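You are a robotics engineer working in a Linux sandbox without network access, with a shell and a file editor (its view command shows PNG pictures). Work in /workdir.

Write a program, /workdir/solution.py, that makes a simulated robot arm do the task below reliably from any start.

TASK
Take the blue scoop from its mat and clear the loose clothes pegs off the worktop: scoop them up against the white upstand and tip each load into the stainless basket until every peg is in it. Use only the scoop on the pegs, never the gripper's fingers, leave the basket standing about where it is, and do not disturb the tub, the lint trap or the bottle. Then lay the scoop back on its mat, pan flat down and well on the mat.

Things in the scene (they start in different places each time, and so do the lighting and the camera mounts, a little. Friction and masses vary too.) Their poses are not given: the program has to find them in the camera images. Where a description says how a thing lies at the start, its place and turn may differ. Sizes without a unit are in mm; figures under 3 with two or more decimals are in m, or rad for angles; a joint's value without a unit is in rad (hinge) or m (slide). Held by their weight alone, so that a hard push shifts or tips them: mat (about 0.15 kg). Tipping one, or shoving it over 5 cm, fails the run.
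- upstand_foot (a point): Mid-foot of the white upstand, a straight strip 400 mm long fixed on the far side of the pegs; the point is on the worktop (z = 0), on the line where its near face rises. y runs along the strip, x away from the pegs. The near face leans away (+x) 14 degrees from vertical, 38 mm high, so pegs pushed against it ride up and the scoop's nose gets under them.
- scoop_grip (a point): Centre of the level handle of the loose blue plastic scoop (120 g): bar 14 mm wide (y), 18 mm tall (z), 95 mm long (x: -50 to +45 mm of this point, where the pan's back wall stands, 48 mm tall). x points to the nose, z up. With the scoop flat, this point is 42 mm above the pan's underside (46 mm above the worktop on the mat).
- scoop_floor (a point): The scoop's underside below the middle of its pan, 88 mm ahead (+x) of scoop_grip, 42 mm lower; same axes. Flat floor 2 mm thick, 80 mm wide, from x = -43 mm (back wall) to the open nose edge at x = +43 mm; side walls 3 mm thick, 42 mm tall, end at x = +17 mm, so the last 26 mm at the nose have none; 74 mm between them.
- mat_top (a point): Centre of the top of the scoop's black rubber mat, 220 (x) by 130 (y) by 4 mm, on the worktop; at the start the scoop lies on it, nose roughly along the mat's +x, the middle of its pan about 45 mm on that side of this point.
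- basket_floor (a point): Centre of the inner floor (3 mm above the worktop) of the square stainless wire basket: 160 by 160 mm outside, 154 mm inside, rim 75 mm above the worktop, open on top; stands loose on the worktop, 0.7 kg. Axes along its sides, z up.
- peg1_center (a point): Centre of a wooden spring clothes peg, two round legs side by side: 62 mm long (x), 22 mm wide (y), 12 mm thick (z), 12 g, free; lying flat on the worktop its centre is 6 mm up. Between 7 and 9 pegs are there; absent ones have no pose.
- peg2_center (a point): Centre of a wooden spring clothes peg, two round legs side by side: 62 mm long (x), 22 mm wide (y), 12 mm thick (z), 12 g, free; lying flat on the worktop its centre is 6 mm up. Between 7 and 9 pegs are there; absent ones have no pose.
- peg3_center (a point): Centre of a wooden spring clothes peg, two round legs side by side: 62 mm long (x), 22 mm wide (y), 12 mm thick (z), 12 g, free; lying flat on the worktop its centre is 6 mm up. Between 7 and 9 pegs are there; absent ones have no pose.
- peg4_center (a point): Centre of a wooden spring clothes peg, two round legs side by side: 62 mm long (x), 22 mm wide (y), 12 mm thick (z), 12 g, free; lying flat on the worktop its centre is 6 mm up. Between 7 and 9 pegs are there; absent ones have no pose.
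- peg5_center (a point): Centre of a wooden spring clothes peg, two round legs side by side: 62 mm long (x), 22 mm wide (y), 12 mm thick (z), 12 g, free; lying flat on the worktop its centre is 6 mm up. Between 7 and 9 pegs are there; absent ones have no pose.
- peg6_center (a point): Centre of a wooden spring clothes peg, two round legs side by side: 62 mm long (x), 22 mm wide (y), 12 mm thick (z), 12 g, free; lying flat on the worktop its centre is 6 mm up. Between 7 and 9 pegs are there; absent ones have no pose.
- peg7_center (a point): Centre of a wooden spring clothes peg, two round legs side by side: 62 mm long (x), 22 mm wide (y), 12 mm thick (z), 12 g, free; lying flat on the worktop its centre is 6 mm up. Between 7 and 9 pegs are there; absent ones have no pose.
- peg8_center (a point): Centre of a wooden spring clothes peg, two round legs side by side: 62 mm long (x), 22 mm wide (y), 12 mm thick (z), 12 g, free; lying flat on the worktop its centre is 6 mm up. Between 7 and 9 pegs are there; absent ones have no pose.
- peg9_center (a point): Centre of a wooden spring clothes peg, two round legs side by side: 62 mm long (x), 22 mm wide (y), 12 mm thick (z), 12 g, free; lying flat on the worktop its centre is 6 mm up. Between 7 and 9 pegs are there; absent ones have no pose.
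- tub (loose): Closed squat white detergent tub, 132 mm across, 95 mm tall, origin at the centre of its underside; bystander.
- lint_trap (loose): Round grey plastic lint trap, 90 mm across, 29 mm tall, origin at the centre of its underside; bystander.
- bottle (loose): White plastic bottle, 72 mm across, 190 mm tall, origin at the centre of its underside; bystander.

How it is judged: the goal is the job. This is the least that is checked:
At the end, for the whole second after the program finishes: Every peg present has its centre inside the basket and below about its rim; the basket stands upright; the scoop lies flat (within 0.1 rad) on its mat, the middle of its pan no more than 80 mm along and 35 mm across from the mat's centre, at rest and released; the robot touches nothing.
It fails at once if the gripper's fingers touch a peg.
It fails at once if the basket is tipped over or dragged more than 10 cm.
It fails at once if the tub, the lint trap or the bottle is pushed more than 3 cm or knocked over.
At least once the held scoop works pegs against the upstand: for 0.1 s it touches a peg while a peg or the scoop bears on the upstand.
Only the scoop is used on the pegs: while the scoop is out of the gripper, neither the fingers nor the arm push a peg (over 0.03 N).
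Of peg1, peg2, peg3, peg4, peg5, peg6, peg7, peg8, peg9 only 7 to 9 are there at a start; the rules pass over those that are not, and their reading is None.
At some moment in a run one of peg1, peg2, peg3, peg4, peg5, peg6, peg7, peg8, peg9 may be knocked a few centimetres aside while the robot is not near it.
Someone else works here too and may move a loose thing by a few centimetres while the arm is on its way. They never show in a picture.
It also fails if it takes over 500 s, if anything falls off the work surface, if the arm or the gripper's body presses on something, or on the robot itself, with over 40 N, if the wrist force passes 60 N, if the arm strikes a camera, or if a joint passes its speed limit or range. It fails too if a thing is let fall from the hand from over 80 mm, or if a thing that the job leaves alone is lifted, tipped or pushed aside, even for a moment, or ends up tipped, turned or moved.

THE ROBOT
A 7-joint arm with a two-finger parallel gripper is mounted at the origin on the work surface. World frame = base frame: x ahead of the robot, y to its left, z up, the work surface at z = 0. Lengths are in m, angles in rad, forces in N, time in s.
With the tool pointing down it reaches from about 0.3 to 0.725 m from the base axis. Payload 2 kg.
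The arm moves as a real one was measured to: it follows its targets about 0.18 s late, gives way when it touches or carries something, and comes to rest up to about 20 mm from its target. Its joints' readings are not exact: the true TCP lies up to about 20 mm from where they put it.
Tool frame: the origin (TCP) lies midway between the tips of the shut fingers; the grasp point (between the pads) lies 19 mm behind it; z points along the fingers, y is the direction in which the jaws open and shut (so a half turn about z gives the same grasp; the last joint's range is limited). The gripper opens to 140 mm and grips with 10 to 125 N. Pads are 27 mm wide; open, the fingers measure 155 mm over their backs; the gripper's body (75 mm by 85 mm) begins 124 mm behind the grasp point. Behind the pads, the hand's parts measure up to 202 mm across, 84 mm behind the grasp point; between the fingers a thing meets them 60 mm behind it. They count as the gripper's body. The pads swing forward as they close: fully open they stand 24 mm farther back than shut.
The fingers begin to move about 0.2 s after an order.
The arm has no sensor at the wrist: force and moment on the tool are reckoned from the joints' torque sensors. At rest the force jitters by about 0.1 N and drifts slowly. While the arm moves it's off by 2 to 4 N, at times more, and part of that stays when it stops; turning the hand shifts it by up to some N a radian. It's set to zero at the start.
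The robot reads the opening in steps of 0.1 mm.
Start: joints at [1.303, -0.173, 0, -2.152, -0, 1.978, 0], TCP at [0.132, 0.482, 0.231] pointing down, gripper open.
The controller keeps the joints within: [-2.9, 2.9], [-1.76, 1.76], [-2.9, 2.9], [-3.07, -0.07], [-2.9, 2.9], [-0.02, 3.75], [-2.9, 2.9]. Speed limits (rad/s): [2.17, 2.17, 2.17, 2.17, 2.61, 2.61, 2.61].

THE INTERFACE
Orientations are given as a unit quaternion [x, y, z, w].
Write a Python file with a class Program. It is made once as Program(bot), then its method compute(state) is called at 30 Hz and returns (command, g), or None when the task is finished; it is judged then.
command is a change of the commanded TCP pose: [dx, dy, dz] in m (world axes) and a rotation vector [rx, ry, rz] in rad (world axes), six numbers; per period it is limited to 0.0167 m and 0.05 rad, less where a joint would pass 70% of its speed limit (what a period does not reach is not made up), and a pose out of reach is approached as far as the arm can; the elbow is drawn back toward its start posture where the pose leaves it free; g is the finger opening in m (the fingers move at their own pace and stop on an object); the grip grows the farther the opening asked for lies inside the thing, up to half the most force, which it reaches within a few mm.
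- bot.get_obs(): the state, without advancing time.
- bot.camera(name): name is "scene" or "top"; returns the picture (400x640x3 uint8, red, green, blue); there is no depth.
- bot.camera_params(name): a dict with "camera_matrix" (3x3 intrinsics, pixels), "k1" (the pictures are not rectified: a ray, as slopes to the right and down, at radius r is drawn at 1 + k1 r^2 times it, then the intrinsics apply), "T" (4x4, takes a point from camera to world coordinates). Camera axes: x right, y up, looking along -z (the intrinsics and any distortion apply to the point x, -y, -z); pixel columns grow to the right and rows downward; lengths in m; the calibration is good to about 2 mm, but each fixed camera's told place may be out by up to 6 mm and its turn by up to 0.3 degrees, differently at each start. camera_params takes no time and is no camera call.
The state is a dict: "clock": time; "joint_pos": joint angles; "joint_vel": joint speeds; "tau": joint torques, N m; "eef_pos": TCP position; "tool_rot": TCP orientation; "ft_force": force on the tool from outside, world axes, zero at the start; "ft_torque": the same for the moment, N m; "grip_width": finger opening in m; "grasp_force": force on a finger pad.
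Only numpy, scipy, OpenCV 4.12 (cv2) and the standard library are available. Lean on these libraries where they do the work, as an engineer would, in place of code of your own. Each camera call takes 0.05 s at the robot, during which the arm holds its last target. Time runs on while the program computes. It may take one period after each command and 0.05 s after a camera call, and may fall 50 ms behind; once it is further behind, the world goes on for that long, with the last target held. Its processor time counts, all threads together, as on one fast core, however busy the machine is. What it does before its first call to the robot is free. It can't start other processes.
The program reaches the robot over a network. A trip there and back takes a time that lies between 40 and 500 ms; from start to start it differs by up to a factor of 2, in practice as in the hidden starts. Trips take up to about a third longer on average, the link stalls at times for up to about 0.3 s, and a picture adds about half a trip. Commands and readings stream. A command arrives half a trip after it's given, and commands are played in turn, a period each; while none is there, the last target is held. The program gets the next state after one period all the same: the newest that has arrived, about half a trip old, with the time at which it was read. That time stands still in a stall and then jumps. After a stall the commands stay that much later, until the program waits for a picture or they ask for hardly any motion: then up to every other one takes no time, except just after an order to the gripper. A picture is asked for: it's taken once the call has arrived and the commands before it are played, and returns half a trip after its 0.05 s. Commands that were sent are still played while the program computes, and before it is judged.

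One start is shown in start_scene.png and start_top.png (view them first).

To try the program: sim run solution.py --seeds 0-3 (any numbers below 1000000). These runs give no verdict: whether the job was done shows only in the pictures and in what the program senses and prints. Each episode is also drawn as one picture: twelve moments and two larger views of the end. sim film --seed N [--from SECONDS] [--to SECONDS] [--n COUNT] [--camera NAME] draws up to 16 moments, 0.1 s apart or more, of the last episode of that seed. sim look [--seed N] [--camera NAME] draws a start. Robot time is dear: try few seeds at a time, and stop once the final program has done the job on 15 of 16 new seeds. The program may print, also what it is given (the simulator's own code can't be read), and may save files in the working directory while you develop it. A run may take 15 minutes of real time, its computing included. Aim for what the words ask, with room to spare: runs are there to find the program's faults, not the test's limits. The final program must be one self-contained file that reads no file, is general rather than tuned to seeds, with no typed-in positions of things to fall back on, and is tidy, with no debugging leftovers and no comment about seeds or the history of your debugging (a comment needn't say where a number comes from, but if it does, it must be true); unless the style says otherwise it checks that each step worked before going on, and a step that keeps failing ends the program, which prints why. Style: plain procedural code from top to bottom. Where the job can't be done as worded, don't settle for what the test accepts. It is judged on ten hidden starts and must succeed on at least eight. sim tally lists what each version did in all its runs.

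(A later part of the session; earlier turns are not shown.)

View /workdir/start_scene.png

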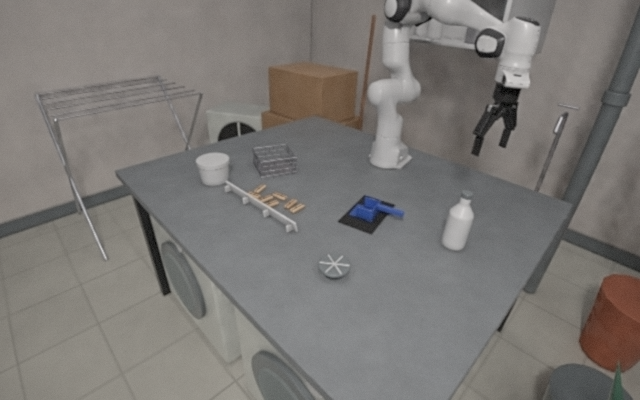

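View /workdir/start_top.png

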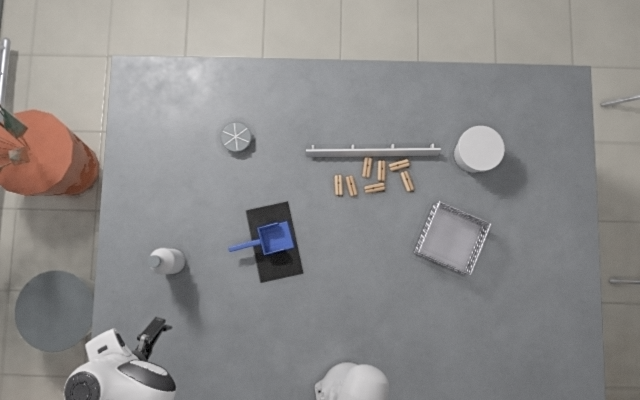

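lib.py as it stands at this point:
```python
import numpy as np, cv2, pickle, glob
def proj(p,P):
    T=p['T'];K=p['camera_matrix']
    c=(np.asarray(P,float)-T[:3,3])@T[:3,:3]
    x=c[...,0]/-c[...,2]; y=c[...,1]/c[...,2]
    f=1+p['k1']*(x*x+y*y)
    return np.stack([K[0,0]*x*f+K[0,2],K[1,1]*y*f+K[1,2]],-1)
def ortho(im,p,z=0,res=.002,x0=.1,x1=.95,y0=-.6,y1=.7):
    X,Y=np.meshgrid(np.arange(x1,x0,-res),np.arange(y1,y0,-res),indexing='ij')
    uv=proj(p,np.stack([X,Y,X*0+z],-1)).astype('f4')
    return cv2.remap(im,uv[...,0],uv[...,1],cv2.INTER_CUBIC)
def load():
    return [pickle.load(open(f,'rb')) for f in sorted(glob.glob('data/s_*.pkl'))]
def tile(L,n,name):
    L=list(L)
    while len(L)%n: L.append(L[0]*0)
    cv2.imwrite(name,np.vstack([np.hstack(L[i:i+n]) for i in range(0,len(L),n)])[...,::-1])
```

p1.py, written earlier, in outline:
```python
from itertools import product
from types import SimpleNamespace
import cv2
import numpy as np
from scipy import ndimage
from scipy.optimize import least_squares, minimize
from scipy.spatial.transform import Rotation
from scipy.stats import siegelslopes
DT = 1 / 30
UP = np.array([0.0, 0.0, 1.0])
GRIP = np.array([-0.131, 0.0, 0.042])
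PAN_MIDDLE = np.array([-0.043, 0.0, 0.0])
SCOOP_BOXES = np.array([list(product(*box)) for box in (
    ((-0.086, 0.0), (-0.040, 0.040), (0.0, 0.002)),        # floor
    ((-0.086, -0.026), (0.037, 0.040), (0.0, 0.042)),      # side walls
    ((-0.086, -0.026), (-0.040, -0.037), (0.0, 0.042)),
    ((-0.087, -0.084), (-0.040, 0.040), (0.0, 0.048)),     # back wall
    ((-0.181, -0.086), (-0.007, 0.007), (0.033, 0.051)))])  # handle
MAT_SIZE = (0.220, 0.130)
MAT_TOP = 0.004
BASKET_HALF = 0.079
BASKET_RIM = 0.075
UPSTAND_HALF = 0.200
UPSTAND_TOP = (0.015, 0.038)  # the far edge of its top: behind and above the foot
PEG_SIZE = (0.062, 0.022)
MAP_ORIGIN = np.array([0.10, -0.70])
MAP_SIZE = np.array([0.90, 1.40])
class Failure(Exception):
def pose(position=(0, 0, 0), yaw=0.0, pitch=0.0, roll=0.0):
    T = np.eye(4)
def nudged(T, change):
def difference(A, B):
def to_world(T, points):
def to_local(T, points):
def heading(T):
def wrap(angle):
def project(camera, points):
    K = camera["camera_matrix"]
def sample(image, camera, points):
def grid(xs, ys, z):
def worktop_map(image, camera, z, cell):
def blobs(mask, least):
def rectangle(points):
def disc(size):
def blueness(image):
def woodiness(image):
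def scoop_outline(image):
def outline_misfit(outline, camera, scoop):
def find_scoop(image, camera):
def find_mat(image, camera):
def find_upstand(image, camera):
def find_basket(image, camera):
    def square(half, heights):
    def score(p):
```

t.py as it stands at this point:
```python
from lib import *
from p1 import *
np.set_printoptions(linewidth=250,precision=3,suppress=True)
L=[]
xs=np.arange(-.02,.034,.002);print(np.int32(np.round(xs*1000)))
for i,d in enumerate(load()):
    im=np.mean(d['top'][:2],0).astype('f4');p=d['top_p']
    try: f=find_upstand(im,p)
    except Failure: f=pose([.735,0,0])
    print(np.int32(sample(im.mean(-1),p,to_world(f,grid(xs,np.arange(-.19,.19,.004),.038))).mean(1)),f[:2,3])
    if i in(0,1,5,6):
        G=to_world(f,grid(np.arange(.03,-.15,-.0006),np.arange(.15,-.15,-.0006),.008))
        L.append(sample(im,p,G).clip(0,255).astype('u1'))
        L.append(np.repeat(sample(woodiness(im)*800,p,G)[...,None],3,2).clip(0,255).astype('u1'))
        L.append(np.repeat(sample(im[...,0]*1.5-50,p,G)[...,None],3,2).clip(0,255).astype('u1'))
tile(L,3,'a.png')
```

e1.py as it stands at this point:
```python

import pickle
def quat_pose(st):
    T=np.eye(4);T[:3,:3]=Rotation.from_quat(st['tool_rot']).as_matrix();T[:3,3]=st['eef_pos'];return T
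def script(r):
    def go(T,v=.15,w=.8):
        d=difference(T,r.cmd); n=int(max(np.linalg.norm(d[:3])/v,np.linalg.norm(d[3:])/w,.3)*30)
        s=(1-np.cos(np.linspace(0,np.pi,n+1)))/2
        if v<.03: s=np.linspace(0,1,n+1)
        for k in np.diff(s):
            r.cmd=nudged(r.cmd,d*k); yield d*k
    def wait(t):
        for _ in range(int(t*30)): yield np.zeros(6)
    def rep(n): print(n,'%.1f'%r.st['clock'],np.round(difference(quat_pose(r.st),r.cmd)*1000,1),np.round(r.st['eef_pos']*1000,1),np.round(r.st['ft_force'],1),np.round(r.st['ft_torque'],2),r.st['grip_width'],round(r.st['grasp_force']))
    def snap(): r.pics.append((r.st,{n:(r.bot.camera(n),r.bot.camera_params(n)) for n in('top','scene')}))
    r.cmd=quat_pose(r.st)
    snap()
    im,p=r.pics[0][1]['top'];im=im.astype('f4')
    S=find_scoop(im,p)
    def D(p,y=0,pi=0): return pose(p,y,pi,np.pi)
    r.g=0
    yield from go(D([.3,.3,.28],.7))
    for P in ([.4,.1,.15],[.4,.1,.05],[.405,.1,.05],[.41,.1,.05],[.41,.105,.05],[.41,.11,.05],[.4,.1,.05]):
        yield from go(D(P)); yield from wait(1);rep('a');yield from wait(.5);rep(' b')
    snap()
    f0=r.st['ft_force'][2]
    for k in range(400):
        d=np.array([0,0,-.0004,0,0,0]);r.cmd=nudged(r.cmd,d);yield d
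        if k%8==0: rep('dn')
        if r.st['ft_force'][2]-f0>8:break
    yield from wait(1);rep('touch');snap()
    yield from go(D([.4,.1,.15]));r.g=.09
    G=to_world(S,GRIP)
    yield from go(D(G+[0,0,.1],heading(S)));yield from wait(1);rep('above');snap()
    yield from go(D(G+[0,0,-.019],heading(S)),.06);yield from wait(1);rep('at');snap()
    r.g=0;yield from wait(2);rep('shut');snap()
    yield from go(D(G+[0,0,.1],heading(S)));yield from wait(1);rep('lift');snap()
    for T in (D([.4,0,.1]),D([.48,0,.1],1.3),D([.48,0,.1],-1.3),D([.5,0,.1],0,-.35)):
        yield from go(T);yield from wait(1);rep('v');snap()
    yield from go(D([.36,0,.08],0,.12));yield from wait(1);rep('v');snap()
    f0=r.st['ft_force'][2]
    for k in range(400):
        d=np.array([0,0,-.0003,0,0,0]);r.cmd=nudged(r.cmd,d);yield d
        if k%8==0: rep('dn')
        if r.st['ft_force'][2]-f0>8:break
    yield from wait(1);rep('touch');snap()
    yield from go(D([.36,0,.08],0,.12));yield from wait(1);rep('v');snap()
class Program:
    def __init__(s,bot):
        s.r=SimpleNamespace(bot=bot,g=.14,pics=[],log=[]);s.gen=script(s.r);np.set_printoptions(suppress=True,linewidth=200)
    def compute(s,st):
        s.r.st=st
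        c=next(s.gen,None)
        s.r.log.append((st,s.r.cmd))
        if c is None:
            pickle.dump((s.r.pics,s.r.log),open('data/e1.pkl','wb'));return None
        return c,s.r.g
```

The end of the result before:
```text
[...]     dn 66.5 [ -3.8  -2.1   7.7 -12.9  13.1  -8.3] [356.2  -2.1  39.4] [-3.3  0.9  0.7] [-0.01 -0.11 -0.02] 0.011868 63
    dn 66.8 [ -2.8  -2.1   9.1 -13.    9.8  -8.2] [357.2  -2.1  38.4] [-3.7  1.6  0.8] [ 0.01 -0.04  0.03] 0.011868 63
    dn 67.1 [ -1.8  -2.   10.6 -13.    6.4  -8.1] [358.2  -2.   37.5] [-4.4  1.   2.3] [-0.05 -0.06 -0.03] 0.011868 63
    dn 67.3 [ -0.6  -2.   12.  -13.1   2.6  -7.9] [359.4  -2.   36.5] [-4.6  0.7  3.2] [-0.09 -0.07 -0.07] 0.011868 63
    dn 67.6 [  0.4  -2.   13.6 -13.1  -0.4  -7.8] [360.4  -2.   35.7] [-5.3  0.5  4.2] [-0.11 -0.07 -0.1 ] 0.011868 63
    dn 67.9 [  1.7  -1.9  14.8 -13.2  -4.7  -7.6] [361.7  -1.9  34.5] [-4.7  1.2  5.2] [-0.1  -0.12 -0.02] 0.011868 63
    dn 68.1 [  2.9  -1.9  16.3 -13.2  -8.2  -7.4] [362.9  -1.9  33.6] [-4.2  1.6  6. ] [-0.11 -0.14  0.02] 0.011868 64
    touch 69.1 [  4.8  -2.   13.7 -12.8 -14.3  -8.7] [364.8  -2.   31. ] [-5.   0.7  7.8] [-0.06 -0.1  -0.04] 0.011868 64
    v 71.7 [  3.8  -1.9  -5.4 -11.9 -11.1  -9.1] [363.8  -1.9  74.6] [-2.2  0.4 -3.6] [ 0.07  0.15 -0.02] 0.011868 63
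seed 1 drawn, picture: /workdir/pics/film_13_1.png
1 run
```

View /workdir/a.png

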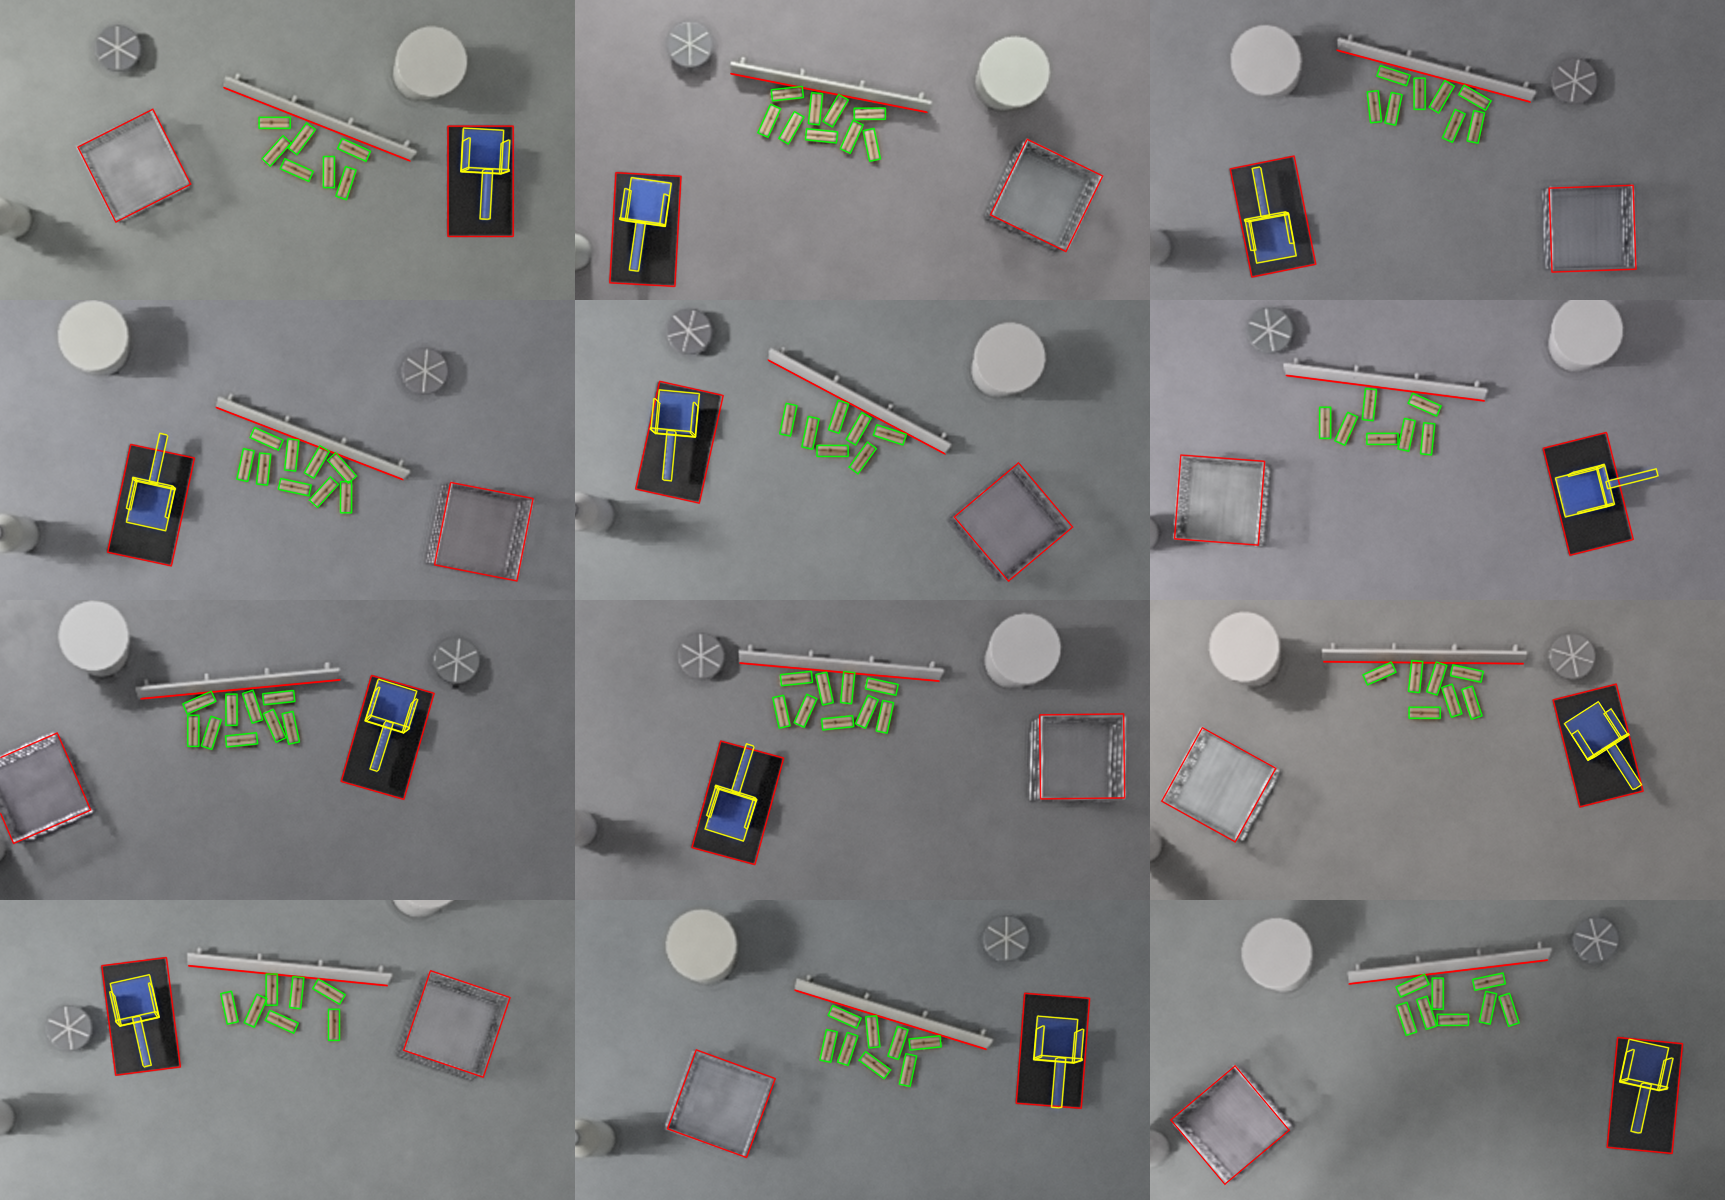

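```bash
cd /workdir; cat > kin.py <<'E'

# -------------------------------------------------------------- kinematics

LINKS = [pose([a, 0, 0], roll=np.radians(twist)) @ pose([0, 0, d]) for a, d, twist in (
    (0, 0.333, 0), (0, 0, -90), (0, 0.316, 90), (0.0825, 0, 90),
    (-0.0825, 0.384, -90), (0, 0, 90), (0.088, 0, 90))]


def joint_frames(joints):
    frames, T = [], np.eye(4)
    for link, c, s in zip(LINKS, np.cos(joints), np.sin(joints)):
        T = T @ link @ [[c, -s, 0, 0], [s, c, 0, 0], [0, 0, 1, 0], [0, 0, 0, 1]]
        frames.append(T)
    return np.array(frames)


def jacobian(frames, point):
    axes = frames[:, :3, 2]
    return np.hstack([np.cross(axes, point - frames[:, :3, 3]), axes]).T

E
cat > t.py <<'E'
from lib import *
from p1 import *
exec(open('kin.py').read())
np.set_printoptions(linewidth=250,precision=4,suppress=True)
pics,log=pickle.load(open('data/e1.pkl','rb'))
def qp(st):
    T=np.eye(4);T[:3,:3]=Rotation.from_quat(st['tool_rot']).as_matrix();T[:3,3]=st['eef_pos'];return T
for i in (0,1500): print(np.linalg.inv(joint_frames(log[i][0]['joint_pos'])[-1])@qp(log[i][0]))
np.set_printoptions(precision=1)
for st,c in log[::25]:
    T=qp(st);J=jacobian(joint_frames(st['joint_pos']),T[:3,3])
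    print('%.1f'%st['clock'],np.linalg.pinv(J)@difference(c,T)*1000,np.int32(st['joint_vel']*100),np.int32(st['joint_pos']*100)) if abs(st['joint_vel']).max()<.06 else 0
L=[]
for st,d in pics[1:]:
    for n in('top','scene'):
        im,p=d[n];u,v=np.int32(proj(p,to_world(qp(st),[.04,0,-.02])))
        L.append(cv2.resize(im[v-45:v+45,u-45:u+45],None,fx=3,fy=3,interpolation=cv2.INTER_CUBIC))
tile(L,6,'a.png')
E
python3 t.py
```

View /workdir/a.png

```text
[[ 1.      0.     -0.      0.    ]
 [-0.      1.     -0.     -0.    ]
 [ 0.      0.      1.      0.3509]
 [ 0.      0.      0.      1.    ]]
[[ 1.      0.     -0.      0.    ]
 [-0.      1.     -0.     -0.    ]
 [-0.      0.      1.      0.3509]
 [ 0.      0.      0.      1.    ]]
0.0 [-0.2 -0.4 -0.2 -0.3 -0.  -0.1  0.2] [0 0 0 0 0 0 0] [ 130  -16    0 -215    0  197    0]
7.8 [  3.4  -6.2  -6.9   1.7  17.8   9.6 -26.9] [-3  0  3  0  1  0  0] [  36  -16  -12 -266   -5  248   29]
8.7 [  2.7   8.1  -8.9  16.8  19.2   8.4 -30.9] [-2  0  2  0  0  0  0] [  33  -16   -9 -266   -4  248   29]
9.5 [  3.7   8.6  -6.9  11.5  18.2   8.1 -27. ] [-2  0  1  0  0  0  0] [  31  -16   -7 -266   -4  248   28]
10.3 [  2.8  22.6  -8.7  26.7  18.9   6.8 -30.4] [-1  0  1  0  0  0  0] [  30  -16   -6 -266   -3  248   28]
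11.2 [  3.7  18.8  -6.7  17.9  18.6   6.7 -27.1] [0 0 1 0 0 0 0] [  29  -16   -5 -265   -3  248   27]
12.0 [  8.8  22.1  -0.3  21.5  20.5   6.3 -17.3] [0 0 0 0 0 0 0] [  28  -16   -4 -265   -3  248   27]
12.8 [  3.1  18.8  -5.   18.1  17.2   6.3 -18.1] [0 0 0 0 0 0 0] [  28  -15   -2 -265   -2  248   27]
13.7 [  5.2  20.2  -2.3  19.6  17.8   6.  -14.1] [0 0 0 0 0 0 0] [  27  -15   -2 -265   -2  248   27]
14.5 [ 3.  19.4 -3.  18.6 16.3  5.8 -9.3] [0 0 0 0 0 0 0] [  27  -15   -1 -264   -2  248   27]
15.3 [ 2.9 18.6 -3.  18.1 16.3  5.7 -9.3] [0 0 0 0 0 0 0] [  27  -15   -1 -264   -2  248   27]
16.1 [ -1.1 -16.   -9.  -17.9  13.5   9.7 -24.3] [-4  0  0 -2  0  0  0] [  27  -15   -1 -265   -2  248   27]
17.0 [  1.2 -16.1  -7.  -14.2  14.    9.6 -24.7] [0 0 0 0 0 0 0] [  26  -15   -1 -265   -2  248   27]
18.9 [  1.3   4.7  -6.9 -18.1  13.8  35.7 -24.5] [0 0 0 0 0 0 0] [  26  -15   -1 -265   -2  248   27]
19.7 [  1.5  25.3  -6.8 -10.1  14.1  47.1 -24.7] [0 2 0 0 0 3 0] [  26  -14   -1 -266   -2  250   27]
20.6 [  1.3  24.6  -6.1  -9.3  15.1  45.7 -25.4] [0 3 0 0 0 3 0] [  26  -12   -1 -267   -2  254   27]
21.4 [  1.   25.9  -5.3  -8.7  16.1  46.4 -26.1] [0 3 0 0 0 3 0] [  26   -9   -1 -267   -2  257   27]
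22.2 [  0.5  27.1  -4.3  -8.1  17.2  47.  -26.9] [0 3 0 0 0 3 0] [  26   -6   -1 -268   -2  260   27]
23.1 [  0.1  26.8  -3.6  -7.5  18.   46.  -27.4] [0 0 0 0 0 0 0] [  26   -4   -1 -268   -2  262   27]
25.0 [  0.1   7.5  -3.6  -5.8  18.1  24.9 -27.7] [0 0 0 0 0 0 0] [  26   -4   -1 -268   -2  262   27]
30.3 [  0.9  14.4  -0.4  24.4  -9.6 -29.   19.9] [0 0 0 0 0 0 0] [  66    3   18 -214    0  220   98]
32.9 [  4.7  -3.9  -4.3 -10.8 -10.2  23.5  21.6] [ 2  0 -2  0  0  0  0] [  77   23    8 -220   -1  242   99]
34.8 [  2.7  -4.2  -2.5 -10.7  -3.1  23.   16.7] [ 1  0 -1  0  0  0  0] [  79   23    6 -220   -1  242   99]
35.6 [  1.2  -4.2  -1.3 -10.1   1.4  19.8  12. ] [ 1  0 -1  0  0  0  0] [  80   23    5 -220   -1  243   99]
37.6 [ -1.6 -52.4   0.6  -0.9   9.6 -37.4   6.1] [0 0 0 0 0 0 0] [  82   23    3 -220   -1  243   99]
40.4 [ -2.9  -8.7  -1.5   2.9  18.5 -23.9  -3.9] [0 0 0 0 0 0 0] [  83    5    2 -212   -1  219   99]
45.7 [  53.4   45.2  -53.    43.3    2.8   27.5 -301.2] [0 0 0 0 0 0 0] [  23  -32  -24 -265  -12  231   10]
49.3 [-2.6  9.1  2.7 20.6 14.1 -2.9 76.1] [0 0 0 0 0 0 0] [  18   -9  -18 -243   -3  233 -126]
54.6 [  8.8 -10.1   2.8  -9.7 -12.2  37.4 -80.2] [0 0 0 0 0 0 0] [   0   -9    0 -243   -1  233  129]
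58.2 [  8.3 -43.3  -9.9 -14.8  13.3 -33.4 -25.1] [0 0 0 0 0 0 0] [  11  -21  -12 -273  -10  283    8]
59.9 [  4.3   3.1  -6.5  26.8  12.9 -39.2 -21.4] [-2  0  2  0  0  0  0] [   8  -29   -8 -269   -4  229    4]
61.9 [  4.5  18.3  -7.   20.3  12.9 -17.7 -21.5] [-1  0  1  0  0  0 -1] [   7  -29   -7 -269   -4  229    4]
62.7 [  4.1  22.4  -6.9  13.3  12.7   6.4 -21.2] [-1  2  1  0  0  0  0] [   5  -27   -5 -269   -3  229    3]
63.5 [  3.7  24.   -6.7   6.7  12.4  30.1 -21. ] [0 1 1 0 0 0 0] [   4  -26   -4 -269   -3  229    3]
64.4 [  3.4  21.3  -6.5   0.8  12.7  35.3 -21.2] [0 2 0 0 0 2 0] [   4  -24   -4 -269   -2  231    3]
65.2 [  3.2  17.9  -6.2  -4.7  13.2  38.3 -21.6] [0 2 0 0 0 2 0] [   3  -22   -3 -269   -2  233    3]
66.0 [  3.   16.1  -5.9  -8.   13.7  40.4 -22. ] [0 2 0 0 0 3 0] [   3  -19   -3 -269   -2  235    3]
66.9 [  3.   23.9  -6.1  -8.7  14.8  41.9 -22.8] [0 0 0 0 0 2 0] [   2  -18   -2 -269   -2  238    2]
67.7 [  3.   36.4  -6.4  -9.2  15.9  43.6 -23.6] [0 1 0 0 0 3 0] [   2  -17   -2 -270   -2  240    2]
68.5 [  3.1  37.8  -6.5  -7.5  16.9  32.2 -24.4] [0 0 0 0 0 2 0] [   2  -17   -2 -270   -2  242    2]
70.5 [   3.5  -90.6   -5.3   19.7   17.  -124.2  -25.9] [0 0 0 0 0 0 0] [   2  -16   -2 -270   -2  243    2]
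```

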